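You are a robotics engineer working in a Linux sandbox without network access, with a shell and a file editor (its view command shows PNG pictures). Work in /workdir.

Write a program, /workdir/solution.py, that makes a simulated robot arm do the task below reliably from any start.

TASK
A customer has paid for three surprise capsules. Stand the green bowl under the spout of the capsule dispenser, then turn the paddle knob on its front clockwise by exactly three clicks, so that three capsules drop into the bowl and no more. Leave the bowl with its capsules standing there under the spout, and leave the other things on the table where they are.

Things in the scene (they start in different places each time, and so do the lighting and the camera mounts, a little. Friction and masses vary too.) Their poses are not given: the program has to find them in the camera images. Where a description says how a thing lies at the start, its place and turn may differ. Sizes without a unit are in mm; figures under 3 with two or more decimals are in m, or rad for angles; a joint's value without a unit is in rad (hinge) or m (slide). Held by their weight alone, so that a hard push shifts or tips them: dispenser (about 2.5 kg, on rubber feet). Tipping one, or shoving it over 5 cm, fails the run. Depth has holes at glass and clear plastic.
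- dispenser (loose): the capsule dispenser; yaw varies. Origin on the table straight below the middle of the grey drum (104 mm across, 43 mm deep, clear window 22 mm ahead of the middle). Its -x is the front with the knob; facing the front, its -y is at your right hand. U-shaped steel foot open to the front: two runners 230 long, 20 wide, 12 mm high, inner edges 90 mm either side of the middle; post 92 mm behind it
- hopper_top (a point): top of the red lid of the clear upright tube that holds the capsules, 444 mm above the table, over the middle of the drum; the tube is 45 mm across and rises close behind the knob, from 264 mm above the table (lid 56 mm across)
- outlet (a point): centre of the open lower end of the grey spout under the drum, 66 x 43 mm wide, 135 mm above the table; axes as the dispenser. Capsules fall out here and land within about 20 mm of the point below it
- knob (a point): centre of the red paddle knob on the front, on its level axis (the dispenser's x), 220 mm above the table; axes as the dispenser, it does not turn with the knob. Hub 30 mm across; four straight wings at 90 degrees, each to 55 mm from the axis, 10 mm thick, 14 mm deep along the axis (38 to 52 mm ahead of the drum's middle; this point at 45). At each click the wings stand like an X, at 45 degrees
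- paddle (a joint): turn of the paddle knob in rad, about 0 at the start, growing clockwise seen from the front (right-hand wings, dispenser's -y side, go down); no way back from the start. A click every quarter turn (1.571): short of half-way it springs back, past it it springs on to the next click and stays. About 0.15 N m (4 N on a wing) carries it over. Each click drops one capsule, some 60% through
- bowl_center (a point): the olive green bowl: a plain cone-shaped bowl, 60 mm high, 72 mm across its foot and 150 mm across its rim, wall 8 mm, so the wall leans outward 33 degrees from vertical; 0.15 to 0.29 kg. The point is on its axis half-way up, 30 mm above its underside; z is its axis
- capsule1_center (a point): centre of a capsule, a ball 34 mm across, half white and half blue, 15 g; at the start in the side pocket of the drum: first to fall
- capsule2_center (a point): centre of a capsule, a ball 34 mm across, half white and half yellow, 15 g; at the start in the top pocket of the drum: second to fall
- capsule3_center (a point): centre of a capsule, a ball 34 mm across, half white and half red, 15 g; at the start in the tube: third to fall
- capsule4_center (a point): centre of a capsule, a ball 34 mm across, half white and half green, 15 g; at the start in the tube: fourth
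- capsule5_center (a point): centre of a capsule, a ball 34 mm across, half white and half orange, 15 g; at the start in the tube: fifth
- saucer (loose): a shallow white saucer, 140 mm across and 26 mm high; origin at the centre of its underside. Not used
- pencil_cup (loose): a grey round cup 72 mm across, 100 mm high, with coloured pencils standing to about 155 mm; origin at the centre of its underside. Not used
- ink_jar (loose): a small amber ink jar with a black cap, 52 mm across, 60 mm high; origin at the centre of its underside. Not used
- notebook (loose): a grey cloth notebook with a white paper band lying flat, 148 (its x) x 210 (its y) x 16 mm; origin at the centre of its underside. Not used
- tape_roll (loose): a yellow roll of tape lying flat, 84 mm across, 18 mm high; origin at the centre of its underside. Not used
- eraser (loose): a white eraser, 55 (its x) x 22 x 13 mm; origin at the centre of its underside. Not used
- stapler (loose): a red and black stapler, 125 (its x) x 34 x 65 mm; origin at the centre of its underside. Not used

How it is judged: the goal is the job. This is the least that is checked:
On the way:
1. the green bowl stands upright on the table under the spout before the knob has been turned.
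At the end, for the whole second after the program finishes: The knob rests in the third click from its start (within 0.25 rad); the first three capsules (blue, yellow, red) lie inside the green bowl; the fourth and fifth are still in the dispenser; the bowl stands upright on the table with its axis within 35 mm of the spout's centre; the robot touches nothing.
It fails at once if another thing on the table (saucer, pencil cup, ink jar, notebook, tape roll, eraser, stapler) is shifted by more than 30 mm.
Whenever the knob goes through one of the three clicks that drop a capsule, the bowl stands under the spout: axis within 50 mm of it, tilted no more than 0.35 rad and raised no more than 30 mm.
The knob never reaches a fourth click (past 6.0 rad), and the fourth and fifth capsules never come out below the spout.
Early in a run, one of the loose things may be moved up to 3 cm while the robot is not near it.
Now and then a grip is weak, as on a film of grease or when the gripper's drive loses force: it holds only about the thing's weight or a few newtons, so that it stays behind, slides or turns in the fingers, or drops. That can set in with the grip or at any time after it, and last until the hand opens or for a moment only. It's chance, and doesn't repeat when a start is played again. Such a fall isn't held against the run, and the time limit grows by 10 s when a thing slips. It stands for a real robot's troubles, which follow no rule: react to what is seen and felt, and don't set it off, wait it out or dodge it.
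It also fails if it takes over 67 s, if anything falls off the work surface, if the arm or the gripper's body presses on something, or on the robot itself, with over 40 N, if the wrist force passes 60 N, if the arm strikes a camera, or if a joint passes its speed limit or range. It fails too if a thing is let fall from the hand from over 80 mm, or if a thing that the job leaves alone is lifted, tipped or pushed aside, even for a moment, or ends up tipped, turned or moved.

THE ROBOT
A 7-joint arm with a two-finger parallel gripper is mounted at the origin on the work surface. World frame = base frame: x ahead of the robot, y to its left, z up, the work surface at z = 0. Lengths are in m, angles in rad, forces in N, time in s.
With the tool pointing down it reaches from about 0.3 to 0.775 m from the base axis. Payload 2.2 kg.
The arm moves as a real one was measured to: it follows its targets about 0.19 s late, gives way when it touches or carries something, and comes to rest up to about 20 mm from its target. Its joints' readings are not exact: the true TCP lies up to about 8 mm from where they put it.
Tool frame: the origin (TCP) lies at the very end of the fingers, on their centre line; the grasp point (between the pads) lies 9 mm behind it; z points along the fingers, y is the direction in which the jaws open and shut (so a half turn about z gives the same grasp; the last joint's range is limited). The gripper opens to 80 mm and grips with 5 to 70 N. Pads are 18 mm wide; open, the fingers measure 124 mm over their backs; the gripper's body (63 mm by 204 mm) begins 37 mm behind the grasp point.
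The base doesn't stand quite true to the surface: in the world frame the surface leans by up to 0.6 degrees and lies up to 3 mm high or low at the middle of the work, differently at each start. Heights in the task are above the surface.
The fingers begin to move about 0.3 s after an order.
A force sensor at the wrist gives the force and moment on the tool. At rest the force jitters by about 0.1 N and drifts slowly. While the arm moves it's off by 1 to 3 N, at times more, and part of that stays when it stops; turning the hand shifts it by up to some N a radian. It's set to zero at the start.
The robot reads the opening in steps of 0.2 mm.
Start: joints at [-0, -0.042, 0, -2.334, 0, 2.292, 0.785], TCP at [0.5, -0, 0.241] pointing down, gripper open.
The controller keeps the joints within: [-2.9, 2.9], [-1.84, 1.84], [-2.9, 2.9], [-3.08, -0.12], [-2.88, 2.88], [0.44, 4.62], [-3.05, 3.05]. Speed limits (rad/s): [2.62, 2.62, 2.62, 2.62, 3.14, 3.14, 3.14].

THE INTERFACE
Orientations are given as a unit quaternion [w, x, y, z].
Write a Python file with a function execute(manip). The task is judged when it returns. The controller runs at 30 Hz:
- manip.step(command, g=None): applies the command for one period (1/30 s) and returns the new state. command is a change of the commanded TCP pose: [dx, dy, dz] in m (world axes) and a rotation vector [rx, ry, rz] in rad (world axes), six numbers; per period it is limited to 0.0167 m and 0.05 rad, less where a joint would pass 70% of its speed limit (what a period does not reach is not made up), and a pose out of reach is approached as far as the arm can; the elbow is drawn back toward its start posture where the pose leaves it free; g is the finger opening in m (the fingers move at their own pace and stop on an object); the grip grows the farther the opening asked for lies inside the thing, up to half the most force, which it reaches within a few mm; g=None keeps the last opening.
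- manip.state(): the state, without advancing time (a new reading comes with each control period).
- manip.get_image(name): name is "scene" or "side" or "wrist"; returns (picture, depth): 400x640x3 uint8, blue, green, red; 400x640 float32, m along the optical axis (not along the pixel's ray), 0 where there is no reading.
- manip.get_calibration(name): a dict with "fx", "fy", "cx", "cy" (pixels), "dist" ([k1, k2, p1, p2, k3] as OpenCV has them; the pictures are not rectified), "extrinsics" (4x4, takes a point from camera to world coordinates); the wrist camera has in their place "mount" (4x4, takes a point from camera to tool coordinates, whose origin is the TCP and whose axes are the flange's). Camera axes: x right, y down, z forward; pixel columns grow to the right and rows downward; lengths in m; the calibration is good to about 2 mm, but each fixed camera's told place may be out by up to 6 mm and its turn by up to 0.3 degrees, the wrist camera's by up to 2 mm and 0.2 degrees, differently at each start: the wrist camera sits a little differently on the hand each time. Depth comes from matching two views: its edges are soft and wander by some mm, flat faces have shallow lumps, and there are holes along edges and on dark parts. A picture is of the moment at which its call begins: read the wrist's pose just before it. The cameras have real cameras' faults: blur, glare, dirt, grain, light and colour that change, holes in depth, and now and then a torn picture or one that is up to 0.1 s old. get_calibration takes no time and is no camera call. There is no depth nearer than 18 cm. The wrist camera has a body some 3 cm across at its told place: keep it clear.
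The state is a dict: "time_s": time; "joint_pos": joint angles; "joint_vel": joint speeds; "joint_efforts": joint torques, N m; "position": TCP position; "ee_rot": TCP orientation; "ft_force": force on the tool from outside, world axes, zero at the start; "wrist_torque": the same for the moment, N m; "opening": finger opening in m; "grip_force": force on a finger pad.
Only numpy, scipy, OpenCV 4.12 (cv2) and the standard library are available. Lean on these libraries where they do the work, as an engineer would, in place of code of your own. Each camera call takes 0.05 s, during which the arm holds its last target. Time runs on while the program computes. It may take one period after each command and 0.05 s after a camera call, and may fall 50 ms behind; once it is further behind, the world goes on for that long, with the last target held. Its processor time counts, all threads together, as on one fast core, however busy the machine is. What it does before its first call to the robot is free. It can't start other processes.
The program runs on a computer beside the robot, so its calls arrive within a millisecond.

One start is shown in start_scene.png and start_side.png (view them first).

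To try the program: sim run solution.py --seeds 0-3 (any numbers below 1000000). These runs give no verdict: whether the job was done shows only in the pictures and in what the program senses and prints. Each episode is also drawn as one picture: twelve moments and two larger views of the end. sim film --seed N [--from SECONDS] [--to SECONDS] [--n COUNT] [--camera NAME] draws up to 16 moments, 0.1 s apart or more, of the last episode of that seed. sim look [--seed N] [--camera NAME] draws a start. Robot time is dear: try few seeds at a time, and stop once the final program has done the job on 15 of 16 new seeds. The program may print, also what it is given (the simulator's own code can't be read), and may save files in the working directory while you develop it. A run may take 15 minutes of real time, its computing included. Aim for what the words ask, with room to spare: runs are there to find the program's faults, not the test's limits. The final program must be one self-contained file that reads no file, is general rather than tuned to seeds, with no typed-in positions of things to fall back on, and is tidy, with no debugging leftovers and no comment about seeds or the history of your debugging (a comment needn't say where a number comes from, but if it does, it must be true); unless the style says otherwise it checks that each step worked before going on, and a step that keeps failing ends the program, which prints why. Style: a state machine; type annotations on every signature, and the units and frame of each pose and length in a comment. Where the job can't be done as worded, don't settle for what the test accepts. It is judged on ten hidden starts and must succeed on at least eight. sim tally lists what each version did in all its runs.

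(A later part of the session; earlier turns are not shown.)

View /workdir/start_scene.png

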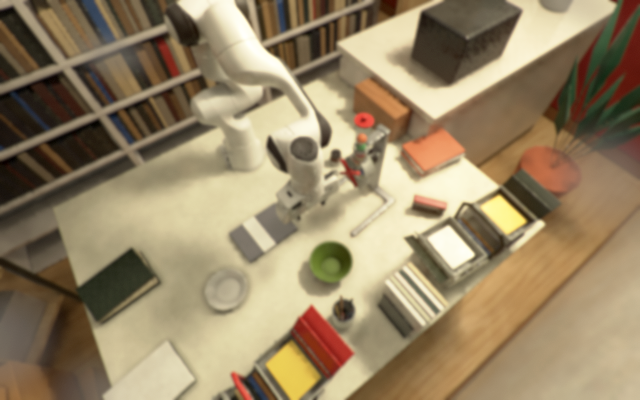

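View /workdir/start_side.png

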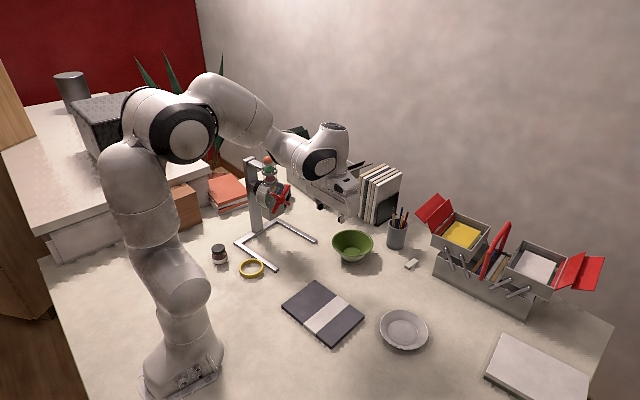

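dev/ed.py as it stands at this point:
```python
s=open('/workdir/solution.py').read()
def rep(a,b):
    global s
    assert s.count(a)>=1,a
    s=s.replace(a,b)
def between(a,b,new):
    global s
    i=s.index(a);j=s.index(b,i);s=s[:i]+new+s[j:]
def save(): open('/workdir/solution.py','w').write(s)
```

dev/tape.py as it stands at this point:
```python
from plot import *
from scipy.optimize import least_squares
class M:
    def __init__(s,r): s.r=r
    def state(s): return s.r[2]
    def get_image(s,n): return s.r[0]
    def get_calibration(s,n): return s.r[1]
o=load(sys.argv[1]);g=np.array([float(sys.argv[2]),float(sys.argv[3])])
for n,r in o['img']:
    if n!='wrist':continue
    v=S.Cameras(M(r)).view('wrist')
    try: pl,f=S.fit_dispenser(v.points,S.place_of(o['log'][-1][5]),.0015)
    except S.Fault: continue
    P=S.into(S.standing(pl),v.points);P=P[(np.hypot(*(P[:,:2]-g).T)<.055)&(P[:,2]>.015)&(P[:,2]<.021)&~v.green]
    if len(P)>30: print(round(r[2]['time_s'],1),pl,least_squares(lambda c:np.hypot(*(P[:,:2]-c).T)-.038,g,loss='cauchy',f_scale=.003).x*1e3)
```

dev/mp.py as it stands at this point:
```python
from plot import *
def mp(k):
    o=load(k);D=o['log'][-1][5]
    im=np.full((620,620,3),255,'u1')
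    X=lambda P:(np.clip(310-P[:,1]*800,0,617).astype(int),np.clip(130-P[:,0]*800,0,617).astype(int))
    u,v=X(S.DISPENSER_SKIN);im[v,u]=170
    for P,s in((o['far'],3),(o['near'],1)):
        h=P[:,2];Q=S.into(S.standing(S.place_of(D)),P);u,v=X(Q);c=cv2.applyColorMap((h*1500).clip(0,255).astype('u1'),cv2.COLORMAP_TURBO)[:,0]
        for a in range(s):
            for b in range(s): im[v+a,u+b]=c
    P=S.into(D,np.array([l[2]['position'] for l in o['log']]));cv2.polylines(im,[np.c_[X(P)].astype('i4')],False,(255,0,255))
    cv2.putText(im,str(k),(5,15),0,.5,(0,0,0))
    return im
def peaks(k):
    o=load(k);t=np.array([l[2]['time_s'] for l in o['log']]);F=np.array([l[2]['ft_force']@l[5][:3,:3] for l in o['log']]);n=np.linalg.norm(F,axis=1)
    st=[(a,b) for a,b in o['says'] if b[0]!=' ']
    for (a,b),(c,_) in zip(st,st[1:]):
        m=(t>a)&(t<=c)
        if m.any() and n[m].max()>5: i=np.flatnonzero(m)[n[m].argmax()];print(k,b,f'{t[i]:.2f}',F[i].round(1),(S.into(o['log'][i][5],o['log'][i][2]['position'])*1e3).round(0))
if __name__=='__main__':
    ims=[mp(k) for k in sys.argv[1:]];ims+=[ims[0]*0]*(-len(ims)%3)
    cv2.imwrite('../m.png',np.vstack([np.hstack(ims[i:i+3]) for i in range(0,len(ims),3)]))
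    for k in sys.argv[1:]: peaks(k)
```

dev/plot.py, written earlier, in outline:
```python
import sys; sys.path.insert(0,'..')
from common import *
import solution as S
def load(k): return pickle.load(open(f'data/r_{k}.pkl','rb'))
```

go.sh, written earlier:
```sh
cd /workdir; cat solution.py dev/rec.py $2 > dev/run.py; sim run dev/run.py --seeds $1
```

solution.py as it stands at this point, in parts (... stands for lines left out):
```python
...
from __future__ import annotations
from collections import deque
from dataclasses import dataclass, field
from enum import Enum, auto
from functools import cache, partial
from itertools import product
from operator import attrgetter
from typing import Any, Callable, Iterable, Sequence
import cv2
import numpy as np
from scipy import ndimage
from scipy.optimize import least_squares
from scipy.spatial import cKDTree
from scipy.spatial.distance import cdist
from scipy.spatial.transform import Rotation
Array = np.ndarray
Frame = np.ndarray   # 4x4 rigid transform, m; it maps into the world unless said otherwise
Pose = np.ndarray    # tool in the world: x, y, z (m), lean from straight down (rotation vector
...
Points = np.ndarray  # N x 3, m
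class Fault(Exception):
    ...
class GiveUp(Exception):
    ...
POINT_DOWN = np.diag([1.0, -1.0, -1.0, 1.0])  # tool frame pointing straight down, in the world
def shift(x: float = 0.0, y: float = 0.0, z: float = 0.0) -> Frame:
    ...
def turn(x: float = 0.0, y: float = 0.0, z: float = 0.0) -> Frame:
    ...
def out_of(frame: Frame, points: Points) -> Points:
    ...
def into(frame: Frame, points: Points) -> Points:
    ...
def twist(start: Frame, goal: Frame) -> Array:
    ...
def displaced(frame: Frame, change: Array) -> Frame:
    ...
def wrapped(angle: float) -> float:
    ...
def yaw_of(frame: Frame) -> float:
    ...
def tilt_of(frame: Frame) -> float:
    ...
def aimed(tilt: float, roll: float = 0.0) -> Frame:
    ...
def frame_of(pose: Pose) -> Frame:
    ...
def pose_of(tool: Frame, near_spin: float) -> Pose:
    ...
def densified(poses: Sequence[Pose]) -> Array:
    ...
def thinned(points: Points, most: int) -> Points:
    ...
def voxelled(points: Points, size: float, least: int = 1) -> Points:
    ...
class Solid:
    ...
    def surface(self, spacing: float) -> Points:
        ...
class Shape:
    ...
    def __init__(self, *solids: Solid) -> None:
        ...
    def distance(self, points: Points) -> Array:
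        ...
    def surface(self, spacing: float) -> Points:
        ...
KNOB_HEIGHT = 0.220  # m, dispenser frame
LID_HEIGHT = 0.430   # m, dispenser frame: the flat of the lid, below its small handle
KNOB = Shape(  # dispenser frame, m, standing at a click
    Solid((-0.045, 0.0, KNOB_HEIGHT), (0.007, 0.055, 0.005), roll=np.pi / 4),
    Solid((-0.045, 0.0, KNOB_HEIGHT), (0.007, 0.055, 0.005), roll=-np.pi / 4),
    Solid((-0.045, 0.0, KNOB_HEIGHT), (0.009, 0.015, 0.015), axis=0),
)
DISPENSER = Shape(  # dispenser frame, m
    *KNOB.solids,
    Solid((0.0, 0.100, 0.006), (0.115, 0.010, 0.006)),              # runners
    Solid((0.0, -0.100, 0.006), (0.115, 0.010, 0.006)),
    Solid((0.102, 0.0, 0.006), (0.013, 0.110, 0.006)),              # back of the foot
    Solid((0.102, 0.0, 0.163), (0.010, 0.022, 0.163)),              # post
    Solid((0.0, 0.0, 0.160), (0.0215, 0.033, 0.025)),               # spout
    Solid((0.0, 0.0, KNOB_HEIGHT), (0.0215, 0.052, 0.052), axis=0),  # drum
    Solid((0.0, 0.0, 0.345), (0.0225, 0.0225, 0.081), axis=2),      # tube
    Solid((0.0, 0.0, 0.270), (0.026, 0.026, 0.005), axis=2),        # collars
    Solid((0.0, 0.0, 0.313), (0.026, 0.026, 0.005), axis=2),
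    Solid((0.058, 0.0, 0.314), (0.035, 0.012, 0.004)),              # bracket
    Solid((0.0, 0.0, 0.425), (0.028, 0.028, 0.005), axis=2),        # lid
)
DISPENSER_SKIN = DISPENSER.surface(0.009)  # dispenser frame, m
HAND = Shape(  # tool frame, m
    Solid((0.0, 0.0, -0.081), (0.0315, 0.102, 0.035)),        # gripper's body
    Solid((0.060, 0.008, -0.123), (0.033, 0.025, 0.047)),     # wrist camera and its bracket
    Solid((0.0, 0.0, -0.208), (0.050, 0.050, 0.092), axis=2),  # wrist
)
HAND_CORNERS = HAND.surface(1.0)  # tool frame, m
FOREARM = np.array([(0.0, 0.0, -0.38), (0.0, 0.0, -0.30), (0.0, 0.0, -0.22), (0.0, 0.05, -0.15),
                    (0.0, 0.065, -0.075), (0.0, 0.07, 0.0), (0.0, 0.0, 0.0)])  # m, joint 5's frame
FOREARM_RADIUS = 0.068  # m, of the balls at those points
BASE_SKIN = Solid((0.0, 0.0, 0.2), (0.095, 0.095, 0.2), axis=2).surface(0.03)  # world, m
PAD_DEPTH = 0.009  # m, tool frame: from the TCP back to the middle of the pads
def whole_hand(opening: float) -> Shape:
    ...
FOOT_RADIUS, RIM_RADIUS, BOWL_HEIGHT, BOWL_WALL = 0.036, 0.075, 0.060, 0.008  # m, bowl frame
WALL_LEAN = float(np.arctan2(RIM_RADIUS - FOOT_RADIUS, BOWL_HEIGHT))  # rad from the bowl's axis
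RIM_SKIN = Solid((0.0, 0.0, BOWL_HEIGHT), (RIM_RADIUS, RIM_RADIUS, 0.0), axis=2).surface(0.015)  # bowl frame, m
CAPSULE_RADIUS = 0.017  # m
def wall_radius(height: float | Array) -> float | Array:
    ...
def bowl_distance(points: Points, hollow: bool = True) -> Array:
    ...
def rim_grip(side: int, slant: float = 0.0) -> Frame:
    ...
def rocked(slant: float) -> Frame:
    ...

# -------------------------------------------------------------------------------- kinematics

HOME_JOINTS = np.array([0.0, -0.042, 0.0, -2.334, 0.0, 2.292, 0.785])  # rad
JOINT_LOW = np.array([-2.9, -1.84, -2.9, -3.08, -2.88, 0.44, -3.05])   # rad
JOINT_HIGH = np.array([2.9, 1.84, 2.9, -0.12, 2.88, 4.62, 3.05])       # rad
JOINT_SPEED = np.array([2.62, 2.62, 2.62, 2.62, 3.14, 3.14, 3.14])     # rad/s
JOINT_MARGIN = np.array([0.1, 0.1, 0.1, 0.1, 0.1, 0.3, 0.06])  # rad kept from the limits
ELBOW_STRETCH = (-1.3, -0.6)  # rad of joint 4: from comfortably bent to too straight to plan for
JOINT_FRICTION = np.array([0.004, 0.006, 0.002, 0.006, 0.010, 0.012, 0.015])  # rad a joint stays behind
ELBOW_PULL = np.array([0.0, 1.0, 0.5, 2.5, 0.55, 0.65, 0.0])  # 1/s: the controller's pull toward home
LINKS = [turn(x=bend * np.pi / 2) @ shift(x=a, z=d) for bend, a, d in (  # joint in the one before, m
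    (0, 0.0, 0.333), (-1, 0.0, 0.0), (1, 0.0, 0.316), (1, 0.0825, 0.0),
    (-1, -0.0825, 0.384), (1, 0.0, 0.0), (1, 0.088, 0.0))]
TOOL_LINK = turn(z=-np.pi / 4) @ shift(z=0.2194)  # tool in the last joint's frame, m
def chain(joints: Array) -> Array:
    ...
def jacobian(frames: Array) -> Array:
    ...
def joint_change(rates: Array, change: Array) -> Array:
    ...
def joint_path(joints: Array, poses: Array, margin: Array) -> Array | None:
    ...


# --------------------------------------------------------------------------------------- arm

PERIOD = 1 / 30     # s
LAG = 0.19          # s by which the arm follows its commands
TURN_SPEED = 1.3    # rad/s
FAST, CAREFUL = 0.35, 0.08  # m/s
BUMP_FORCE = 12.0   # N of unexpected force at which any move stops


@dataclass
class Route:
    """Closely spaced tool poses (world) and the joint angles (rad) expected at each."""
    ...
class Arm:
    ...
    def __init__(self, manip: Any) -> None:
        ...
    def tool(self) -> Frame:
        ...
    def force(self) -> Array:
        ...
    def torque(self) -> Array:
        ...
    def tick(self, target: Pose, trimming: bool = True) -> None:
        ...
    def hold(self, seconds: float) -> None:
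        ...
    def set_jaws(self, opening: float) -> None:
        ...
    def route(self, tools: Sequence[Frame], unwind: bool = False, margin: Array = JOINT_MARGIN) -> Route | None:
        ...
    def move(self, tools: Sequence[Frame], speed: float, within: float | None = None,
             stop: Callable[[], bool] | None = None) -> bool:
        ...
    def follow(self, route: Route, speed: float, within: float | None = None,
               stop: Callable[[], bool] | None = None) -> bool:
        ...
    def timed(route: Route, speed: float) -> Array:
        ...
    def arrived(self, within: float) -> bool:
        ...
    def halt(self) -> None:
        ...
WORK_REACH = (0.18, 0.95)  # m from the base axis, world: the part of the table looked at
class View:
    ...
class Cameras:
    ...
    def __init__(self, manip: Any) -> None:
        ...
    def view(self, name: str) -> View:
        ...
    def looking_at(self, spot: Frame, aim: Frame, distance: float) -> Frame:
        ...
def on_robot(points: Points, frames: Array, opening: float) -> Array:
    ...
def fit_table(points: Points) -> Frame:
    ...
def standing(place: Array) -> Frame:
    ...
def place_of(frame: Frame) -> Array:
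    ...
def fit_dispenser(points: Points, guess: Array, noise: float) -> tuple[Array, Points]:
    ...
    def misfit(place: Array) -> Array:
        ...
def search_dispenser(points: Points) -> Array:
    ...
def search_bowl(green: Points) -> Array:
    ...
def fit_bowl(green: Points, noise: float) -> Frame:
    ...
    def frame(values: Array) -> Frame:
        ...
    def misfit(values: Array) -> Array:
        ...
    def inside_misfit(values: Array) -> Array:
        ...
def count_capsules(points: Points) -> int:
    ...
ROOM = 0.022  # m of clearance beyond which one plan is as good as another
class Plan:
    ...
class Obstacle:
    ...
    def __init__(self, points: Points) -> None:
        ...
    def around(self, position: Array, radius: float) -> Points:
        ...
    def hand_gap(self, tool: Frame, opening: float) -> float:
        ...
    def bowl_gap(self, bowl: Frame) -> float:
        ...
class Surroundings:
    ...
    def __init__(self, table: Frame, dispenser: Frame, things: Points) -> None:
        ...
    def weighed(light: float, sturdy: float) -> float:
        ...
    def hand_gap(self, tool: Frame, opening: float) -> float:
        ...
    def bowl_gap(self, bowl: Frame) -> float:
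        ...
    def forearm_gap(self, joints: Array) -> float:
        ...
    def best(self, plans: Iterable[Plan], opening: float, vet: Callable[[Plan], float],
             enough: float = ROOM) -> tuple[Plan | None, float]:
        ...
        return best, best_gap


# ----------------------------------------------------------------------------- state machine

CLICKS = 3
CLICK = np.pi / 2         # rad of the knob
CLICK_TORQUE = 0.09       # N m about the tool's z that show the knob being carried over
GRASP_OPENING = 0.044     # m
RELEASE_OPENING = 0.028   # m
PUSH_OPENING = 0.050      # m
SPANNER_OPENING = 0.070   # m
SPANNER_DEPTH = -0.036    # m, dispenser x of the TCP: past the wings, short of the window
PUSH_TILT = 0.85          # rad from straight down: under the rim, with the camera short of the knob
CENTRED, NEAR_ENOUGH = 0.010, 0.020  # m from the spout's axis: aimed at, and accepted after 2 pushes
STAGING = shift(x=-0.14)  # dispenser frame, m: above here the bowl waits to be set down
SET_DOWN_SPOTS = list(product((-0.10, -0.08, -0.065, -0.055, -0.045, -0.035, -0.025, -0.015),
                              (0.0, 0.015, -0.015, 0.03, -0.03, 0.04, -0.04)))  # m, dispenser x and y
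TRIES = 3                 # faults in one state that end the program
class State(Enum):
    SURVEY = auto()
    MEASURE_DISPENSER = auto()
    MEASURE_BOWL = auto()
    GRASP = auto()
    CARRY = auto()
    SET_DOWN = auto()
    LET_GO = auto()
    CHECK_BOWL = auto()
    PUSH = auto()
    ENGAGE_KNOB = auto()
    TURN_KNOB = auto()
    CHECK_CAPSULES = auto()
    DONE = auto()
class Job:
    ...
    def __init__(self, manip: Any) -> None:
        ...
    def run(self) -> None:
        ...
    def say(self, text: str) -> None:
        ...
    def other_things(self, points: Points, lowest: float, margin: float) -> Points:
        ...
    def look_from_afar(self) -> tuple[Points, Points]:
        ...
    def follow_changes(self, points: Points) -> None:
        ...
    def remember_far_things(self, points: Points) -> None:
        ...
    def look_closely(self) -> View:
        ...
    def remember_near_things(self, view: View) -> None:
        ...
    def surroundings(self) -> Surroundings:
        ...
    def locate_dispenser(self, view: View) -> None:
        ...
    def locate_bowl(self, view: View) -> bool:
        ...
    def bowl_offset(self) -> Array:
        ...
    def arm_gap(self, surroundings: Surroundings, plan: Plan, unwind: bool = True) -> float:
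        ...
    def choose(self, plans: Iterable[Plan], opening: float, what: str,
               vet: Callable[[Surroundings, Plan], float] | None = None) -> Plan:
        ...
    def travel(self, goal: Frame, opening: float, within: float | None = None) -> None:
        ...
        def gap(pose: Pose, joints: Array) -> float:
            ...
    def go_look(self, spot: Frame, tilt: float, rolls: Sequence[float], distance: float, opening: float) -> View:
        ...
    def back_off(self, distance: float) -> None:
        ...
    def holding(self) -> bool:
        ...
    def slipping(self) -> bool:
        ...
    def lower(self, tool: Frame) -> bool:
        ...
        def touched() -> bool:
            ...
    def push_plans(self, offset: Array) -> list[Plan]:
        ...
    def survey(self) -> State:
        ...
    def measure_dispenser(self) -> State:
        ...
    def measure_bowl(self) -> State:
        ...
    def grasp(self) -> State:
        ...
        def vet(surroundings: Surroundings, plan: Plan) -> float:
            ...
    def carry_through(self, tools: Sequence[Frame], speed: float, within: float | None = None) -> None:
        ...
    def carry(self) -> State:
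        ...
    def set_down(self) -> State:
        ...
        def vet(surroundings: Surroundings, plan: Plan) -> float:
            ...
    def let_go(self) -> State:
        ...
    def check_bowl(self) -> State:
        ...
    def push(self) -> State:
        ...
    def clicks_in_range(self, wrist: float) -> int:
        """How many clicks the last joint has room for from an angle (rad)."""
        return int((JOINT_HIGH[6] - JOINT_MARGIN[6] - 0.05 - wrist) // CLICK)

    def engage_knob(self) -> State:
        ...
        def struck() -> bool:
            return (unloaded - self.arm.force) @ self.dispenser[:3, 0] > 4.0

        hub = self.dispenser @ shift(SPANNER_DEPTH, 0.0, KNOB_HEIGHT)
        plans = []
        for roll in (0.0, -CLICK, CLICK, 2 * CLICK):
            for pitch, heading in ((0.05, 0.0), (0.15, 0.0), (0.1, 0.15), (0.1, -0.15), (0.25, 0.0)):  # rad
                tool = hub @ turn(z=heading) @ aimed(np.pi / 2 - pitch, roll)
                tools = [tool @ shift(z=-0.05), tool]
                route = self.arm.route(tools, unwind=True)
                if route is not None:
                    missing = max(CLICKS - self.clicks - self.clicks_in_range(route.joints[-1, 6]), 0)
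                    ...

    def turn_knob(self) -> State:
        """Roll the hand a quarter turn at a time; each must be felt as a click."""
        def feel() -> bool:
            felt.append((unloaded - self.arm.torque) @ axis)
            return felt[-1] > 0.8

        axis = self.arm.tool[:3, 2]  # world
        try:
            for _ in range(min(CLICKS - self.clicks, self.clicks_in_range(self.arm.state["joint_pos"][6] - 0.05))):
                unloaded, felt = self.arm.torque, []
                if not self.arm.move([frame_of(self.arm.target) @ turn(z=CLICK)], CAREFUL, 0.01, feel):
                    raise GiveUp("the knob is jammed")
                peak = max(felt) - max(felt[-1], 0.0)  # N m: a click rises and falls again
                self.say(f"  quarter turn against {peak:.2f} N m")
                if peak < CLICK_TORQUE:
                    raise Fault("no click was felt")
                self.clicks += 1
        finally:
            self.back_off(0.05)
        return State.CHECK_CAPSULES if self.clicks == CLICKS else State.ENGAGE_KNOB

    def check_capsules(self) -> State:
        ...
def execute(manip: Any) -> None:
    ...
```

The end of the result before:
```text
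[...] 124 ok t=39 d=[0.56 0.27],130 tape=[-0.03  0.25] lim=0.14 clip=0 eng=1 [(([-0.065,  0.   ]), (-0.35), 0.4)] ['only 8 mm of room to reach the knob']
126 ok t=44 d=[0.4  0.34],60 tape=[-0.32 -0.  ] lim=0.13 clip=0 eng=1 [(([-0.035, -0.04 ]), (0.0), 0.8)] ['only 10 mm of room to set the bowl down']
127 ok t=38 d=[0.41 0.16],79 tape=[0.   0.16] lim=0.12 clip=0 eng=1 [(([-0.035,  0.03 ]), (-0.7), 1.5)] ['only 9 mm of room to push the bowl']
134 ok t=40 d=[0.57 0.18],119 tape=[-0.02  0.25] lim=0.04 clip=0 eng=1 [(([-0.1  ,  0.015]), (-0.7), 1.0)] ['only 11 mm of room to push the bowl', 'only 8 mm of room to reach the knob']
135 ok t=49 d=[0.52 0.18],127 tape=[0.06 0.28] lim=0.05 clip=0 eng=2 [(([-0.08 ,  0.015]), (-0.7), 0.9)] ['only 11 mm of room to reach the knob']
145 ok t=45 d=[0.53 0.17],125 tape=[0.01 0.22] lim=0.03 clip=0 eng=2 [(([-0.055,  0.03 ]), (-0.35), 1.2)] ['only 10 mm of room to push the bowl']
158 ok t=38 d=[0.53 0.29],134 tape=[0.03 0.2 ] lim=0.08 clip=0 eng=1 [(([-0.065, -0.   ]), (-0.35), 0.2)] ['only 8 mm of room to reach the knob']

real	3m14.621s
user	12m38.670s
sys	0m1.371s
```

```bash
cd /workdir/dev; python3 - <<'E'
from ed import *
rep("0.1, 0.3, 0.06])  # rad kept","0.1, 0.3, 0.12])  # rad kept")
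rep("CLICK_TORQUE = ","SHORT_OF_CLICK = 0.12     # rad the hand stops short of a click; the knob springs the rest\nCLICK_TORQUE = ")
rep("return int((JOINT_HIGH[6] - JOINT_MARGIN[6] - 0.05 - wrist) // CLICK)","return int((JOINT_HIGH[6] - JOINT_MARGIN[6] + SHORT_OF_CLICK - wrist) // CLICK)")
rep("self.clicks_in_range(route.joints[-1, 6])","self.clicks_in_range(route.joints[-1, 6] + 0.03)")
rep('''        axis = self.arm.tool[:3, 2]  # world
        try:
            for _ in range(min(CLICKS - self.clicks, self.clicks_in_range(self.arm.state["joint_pos"][6] - 0.05))):
''','''        engaged = frame_of(self.arm.target)
        axis = engaged[:3, 2]  # world
        try:
            for stroke in range(min(CLICKS - self.clicks, self.clicks_in_range(self.arm.state["joint_pos"][6]))):
''')
rep("[frame_of(self.arm.target) @ turn(z=CLICK)], CAREFUL","[engaged @ turn(z=(stroke + 1) * CLICK - SHORT_OF_CLICK)], CAREFUL")
save()
E
time sh go.sh 9-11; python3 plot.py 1631;python3 tape.py 1631 -.115 0; python3 mp.py 6237 2013 1631; python3 plot.py 1631
```

View /workdir/m.png

```text
seed 9: ran (43.0 s, 1.02 s of it while the program computed)
  peaks (forces smoothed over 0.04 s; joint_speed as a share of its limit): {'wrist_N': 5.87, 'joint_speed': 0.46}
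  printed:
      0.0 s  SURVEY
      0.1 s  MEASURE_DISPENSER
      2.0 s  MEASURE_BOWL
      3.8 s  GRASP
      7.4 s  CARRY
     10.0 s  SET_DOWN
     15.4 s  CHECK_BOWL
     17.5 s    the bowl is 72 mm short of the spout and 8 mm to its left
     17.5 s  PUSH
     22.2 s  CHECK_BOWL
     23.6 s    the bowl is -5 mm short of the spout and 1 mm to its left
     23.6 s  ENGAGE_KNOB
     27.9 s  TURN_KNOB
     29.6 s    quarter turn against 0.15 N m
     31.4 s    quarter turn against 0.16 N m
     32.0 s  ENGAGE_KNOB
     37.1 s  TURN_KNOB
     38.9 s    quarter turn against 0.16 N m
     39.6 s  CHECK_CAPSULES
     41.6 s    3 clicks felt, 3 capsules in the bowl, 7 mm off the spout
     41.6 s  DONE
    disp [0.502 0.279 2.313] file 6237
seed 10: ran (45.05 s, 0.53 s of it while the program computed)
  peaks (forces smoothed over 0.04 s; joint_speed as a share of its limit): {'wrist_N': 10.79, 'joint_speed': 0.53}
  printed:
      0.0 s  SURVEY
      0.1 s  MEASURE_DISPENSER
      1.8 s  MEASURE_BOWL
      4.8 s  GRASP
      8.8 s  CARRY
     13.1 s  SET_DOWN
     18.8 s  CHECK_BOWL
     21.5 s    the bowl is 73 mm short of the spout and -15 mm to its left
     21.5 s  PUSH
     26.3 s  CHECK_BOWL
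     28.7 s    the bowl is -2 mm short of the spout and 1 mm to its left
     28.7 s  ENGAGE_KNOB
     33.8 s  TURN_KNOB
     35.6 s    quarter turn against 0.18 N m
     37.3 s    quarter turn against 0.18 N m
     39.0 s    quarter turn against 0.19 N m
     39.7 s  CHECK_CAPSULES
     43.6 s    3 clicks felt, 3 capsules in the bowl, 3 mm off the spout
     43.6 s  DONE
    disp [0.476 0.272 1.013] file 2013
seed 11: ran (41.11 s, 0.62 s of it while the program computed)
  peaks (forces smoothed over 0.04 s; joint_speed as a share of its limit): {'wrist_N': 8.3, 'joint_speed': 0.55}
  printed:
      0.0 s  SURVEY
      0.1 s  MEASURE_DISPENSER
      1.7 s  MEASURE_BOWL
      4.0 s  GRASP
      8.2 s  CARRY
     11.3 s  SET_DOWN
     11.3 s    only 8 mm of room to set the bowl down
     17.8 s  CHECK_BOWL
     19.6 s    the bowl is 36 mm short of the spout and -42 mm to its left
     19.6 s  PUSH
     19.6 s    only 6 mm of room to push the bowl
     24.2 s  CHECK_BOWL
     25.9 s    the bowl is 5 mm short of the spout and 3 mm to its left
     25.9 s  ENGAGE_KNOB
     30.0 s  TURN_KNOB
     31.6 s    quarter turn against 0.22 N m
     33.4 s    quarter turn against 0.15 N m
     35.1 s    quarter turn against 0.21 N m
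     35.8 s  CHECK_CAPSULES
     39.7 s    3 clicks felt, 3 capsules in the bowl, 6 mm off the spout
     39.7 s  DONE
    disp [0.416 0.189 1.227] file 1631
seed 9 drawn, picture: /workdir/pics/film_21_9.png
seed 10 drawn, picture: /workdir/pics/film_21_10.png
seed 11 drawn, picture: /workdir/pics/film_21_11.png
3 run
1.7 [0.4157 0.188  1.2323] [-118.4084   -2.3188]
4.0 [0.4181 0.1899 1.2288] [-117.9257   -3.1411]
19.6 [0.4162 0.1847 1.2314] [-117.6661   -0.6515]
25.9 [0.4158 0.1848 1.2308] [-117.8851   -0.8047]
39.7 [0.4158 0.1894 1.227 ] [-117.9507   -3.244 ]
6237 GRASP 7.28 [2.6 3.5 6.9] [-261.  141.   39.]
6237 SET_DOWN 13.84 [-1.8  2.9  4.6] [-126.   23.   49.]
2013 GRASP 8.70 [0.5 4.7 8.3] [-517. -296.   37.]
2013 SET_DOWN 17.20 [-6.7  3.3 10. ] [-128.  -32.   40.]
1631 GRASP 8.03 [2.  3.9 7. ] [-230. -166.   39.]
1631 SET_DOWN 16.13 [-5.6 -2.8  8.5] [-59. -92.  43.]
1631 TURN_KNOB 31.01 [-4.8  6.3  1.5] [-34.   2. 216.]

real	2m36.307s
user	0m0.057s
sys	0m0.024s
```

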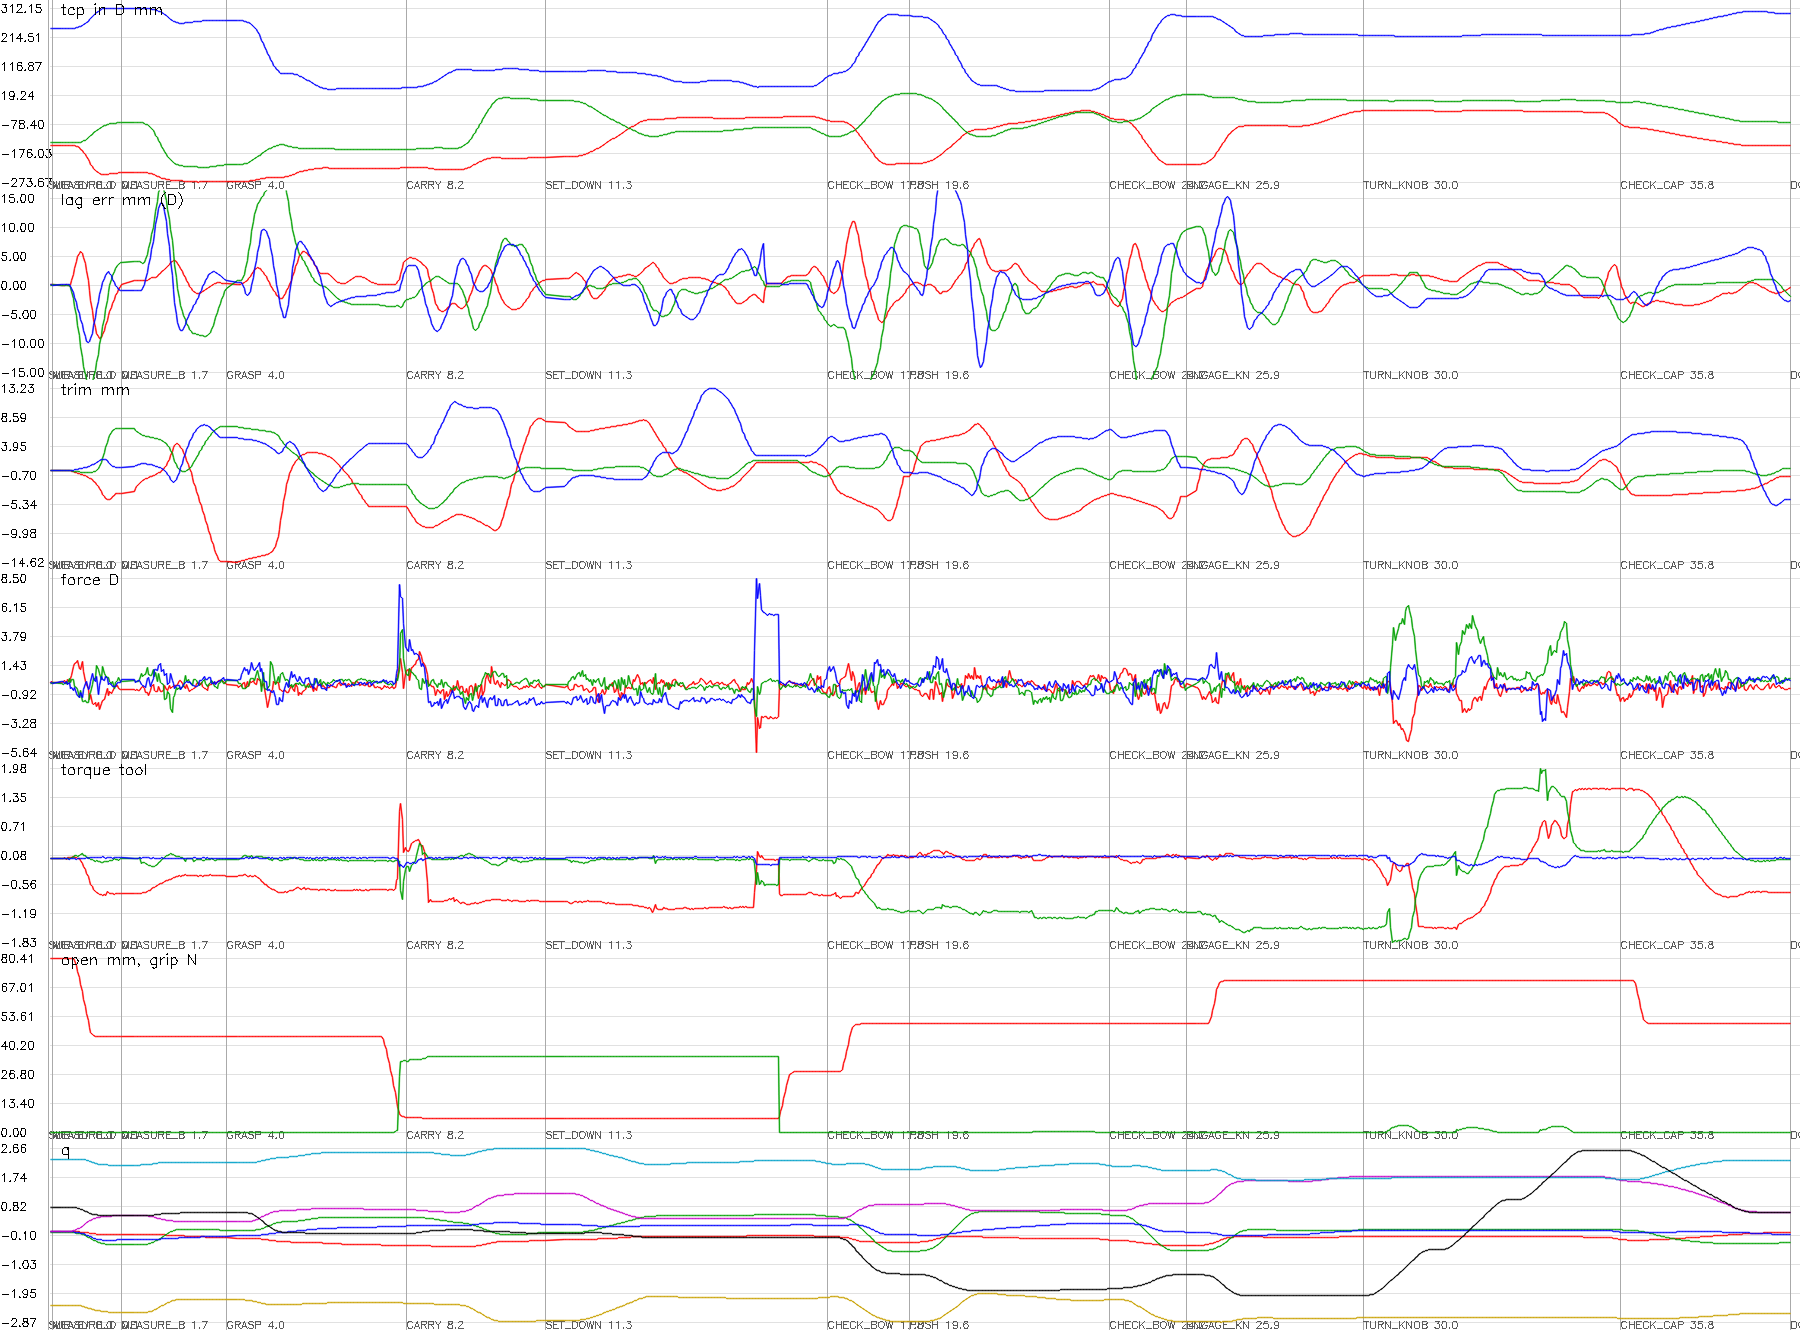

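```bash
cd /workdir/dev; python3 - <<'E'
from ed import *
rep("FAST, CAREFUL = 0.35, 0.08","FAST, CAREFUL = 0.30, 0.08")
save()
r=open('rec.py').read()
r=r.replace("    finally:\n","    finally:\n        r.get_image('scene'); r.get_image('side')\n")
open('rec.py','w').write(r)
E
cat > ov.py <<'E'
from plot import *
T=[]
for k in sys.argv[1:]:
    o=load(k);ims=[r[0][0] for n,r in o['img'] if n=='side']
    def nm(i):
        g=cv2.cvtColor(i,cv2.COLOR_BGR2GRAY).astype('f4');return np.clip(g/np.median(g[250:380,250:450])*170,0,255).astype('u1')
    a,b=nm(ims[2]),nm(ims[-1]);t=cv2.resize(np.dstack([b,b,a])[170:400,180:520],None,fx=1.5,fy=1.5);cv2.putText(t,k,(5,20),0,.6,(0,255,255));T.append(t)
T+=[T[0]*0]*(-len(T)%4)
cv2.imwrite('../m2.png',np.vstack([np.hstack(T[i:i+4]) for i in range(0,len(T),4)]))
E
sh go.sh 1-8 > out.txt; grep -v -E "drawn|printed|s  [A-Z_]+$|quarter" out.txt; K=$(grep -o "file [0-9]*" out.txt | cut -d' ' -f2); python3 mp.py $K; python3 ov.py $K; grep quarter out.txt | awk '{printf $6" "}'
```

View /workdir/m2.png

```text
seed 1: ran (42.86 s, 0.78 s of it while the program computed)
  peaks (forces smoothed over 0.04 s; joint_speed as a share of its limit): {'wrist_N': 14.84, 'joint_speed': 0.48}
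     20.6 s    the bowl is 63 mm short of the spout and -5 mm to its left
     27.7 s    the bowl is -1 mm short of the spout and -2 mm to its left
     41.4 s    3 clicks felt, 3 capsules in the bowl, 3 mm off the spout
    disp [0.465 0.178 1.148] file 3115
seed 2: stopped at 67.00 s: out of time (67.0 s, 0.9 s of it while the program computed)
  peaks (forces smoothed over 0.04 s; joint_speed as a share of its limit): {'wrist_N': 8.7, 'joint_speed': 0.51}
     19.8 s    fault: the bowl does not stand upright on the table
     26.6 s    fault: there is no room to carry the bowl
     36.2 s    only 4 mm of room to carry the bowl
     46.2 s    the bowl is 95 mm short of the spout and 8 mm to its left
     53.0 s    the bowl is -1 mm short of the spout and -1 mm to its left
     66.8 s    3 clicks felt, 3 capsules in the bowl, 2 mm off the spout
    disp [0.615 0.11  1.147] file 8586
seed 3: ran (46.54 s, 0.96 s of it while the program computed)
  peaks (forces smoothed over 0.04 s; joint_speed as a share of its limit): {'wrist_N': 7.08, 'joint_speed': 0.49}
     23.6 s    the bowl is 89 mm short of the spout and 6 mm to its left
     30.1 s    the bowl is -1 mm short of the spout and 2 mm to its left
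     45.0 s    3 clicks felt, 3 capsules in the bowl, 1 mm off the spout
    disp [0.484 0.169 1.574] file 8633
seed 4: ran (42.99 s, 0.71 s of it while the program computed)
  peaks (forces smoothed over 0.04 s; joint_speed as a share of its limit): {'wrist_N': 8.24, 'joint_speed': 0.48}
     21.2 s    the bowl is 91 mm short of the spout and 6 mm to its left
     27.8 s    the bowl is -4 mm short of the spout and 1 mm to its left
     41.4 s    3 clicks felt, 3 capsules in the bowl, 4 mm off the spout
    disp [0.599 0.208 1.286] file 3955
seed 5: ran (40.25 s, 0.73 s of it while the program computed)
  peaks (forces smoothed over 0.04 s; joint_speed as a share of its limit): {'wrist_N': 8.61, 'joint_speed': 0.48}
     18.6 s    the bowl is 64 mm short of the spout and 9 mm to its left
     24.7 s    the bowl is 0 mm short of the spout and -1 mm to its left
     38.7 s    3 clicks felt, 3 capsules in the bowl, 2 mm off the spout
    disp [0.524 0.202 1.657] file 7790
seed 6: ran (41.62 s, 0.67 s of it while the program computed)
  peaks (forces smoothed over 0.04 s; joint_speed as a share of its limit): {'wrist_N': 12.2, 'joint_speed': 0.43}
     19.8 s    the bowl is 65 mm short of the spout and 7 mm to its left
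     26.0 s    the bowl is -1 mm short of the spout and -1 mm to its left
     40.1 s    3 clicks felt, 3 capsules in the bowl, 2 mm off the spout
    disp [0.478 0.222 1.352] file 955
seed 7: ran (39.56 s, 0.71 s of it while the program computed)
  peaks (forces smoothed over 0.04 s; joint_speed as a share of its limit): {'wrist_N': 9.19, 'joint_speed': 0.43}
     17.8 s    the bowl is 63 mm short of the spout and 9 mm to its left
     24.0 s    the bowl is -2 mm short of the spout and -3 mm to its left
     38.0 s    3 clicks felt, 3 capsules in the bowl, 4 mm off the spout
    disp [0.524 0.336 1.588] file 356
seed 8: ran (44.84 s, 0.69 s of it while the program computed)
  peaks (forces smoothed over 0.04 s; joint_speed as a share of its limit): {'wrist_N': 11.58, 'joint_speed': 0.49}
     20.2 s    the bowl is 62 mm short of the spout and 2 mm to its left
     26.3 s    the bowl is -1 mm short of the spout and 2 mm to its left
     43.3 s    3 clicks felt, 3 capsules in the bowl, 1 mm off the spout
    disp [0.516 0.269 1.86 ] file 8366
8 run
3115 GRASP 8.38 [3.7 2.1 6.3] [-565. -255.   38.]
3115 SET_DOWN 16.92 [-8.6  6.6 19.4] [-119.  -11.   40.]
3115 TURN_KNOB 32.75 [-4.3  5.4  1.2] [-35.   1. 216.]
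8586 GRASP 9.03 [ 2.1  2.7 10.5] [-369.  -15.   37.]
8586 SET_DOWN 15.22 [-5.1  3.9  7.5] [-122.    8.   43.]
8586 LET_GO 27.81 [ 2.4 -3.8  6.8] [-117.  -10.   43.]
8586 GRASP 36.05 [0.3 2.5 5.8] [-120.    6.   44.]
8586 SET_DOWN 41.65 [-5.2  2.9  6.4] [-144.    7.   53.]
8586 TURN_KNOB 57.98 [-2.7  5.7 -1.1] [-35.  -1. 217.]
8633 GRASP 12.67 [2.6 4.  6.5] [-621.  -73.   40.]
8633 SET_DOWN 19.90 [-2.4  1.5  4.8] [-140.    1.   49.]
8633 TURN_KNOB 35.97 [-2.3  5.5  1.7] [-37.   1. 218.]
3955 GRASP 9.18 [2.4 2.9 7.4] [-566.    2.   39.]
3955 SET_DOWN 16.59 [-4.6  2.8  6.3] [-143.    5.   51.]
3955 TURN_KNOB 32.86 [-2.1  5.8 -2.4] [-36.   0. 216.]
7790 SET_DOWN 14.85 [-6.4  3.8  9.1] [-117.    3.   41.]
7790 TURN_KNOB 33.08 [-1.6  3.4 -4.4] [-36.   2. 219.]
955 GRASP 7.92 [1.9 6.  9.3] [-504. -208.   39.]
955 SET_DOWN 15.92 [-6.2  7.  13. ] [-121.    7.   42.]
955 TURN_KNOB 31.35 [-2.5  6.8 -1.4] [-36.   0. 215.]
356 GRASP 6.88 [0.2 2.5 7.3] [-412.  -53.   38.]
356 SET_DOWN 13.27 [-4.9  4.3  7.9] [-121.    8.   42.]
356 TURN_KNOB 29.34 [-3.1  5.7 -0.2] [-35.   0. 217.]
8366 GRASP 8.68 [5.5 0.8 5.8] [-652.  231.   36.]
8366 SET_DOWN 16.44 [-10.3   3.2  22.2] [-119.   -0.   43.]
0.19 0.17 0.20 0.21 0.15 0.21 0.19 0.16 0.21 0.20 0.16 0.20 0.18 0.17 0.18 0.18 0.15 0.22 0.21 0.14 0.20 0.18 0.16 0.16
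```

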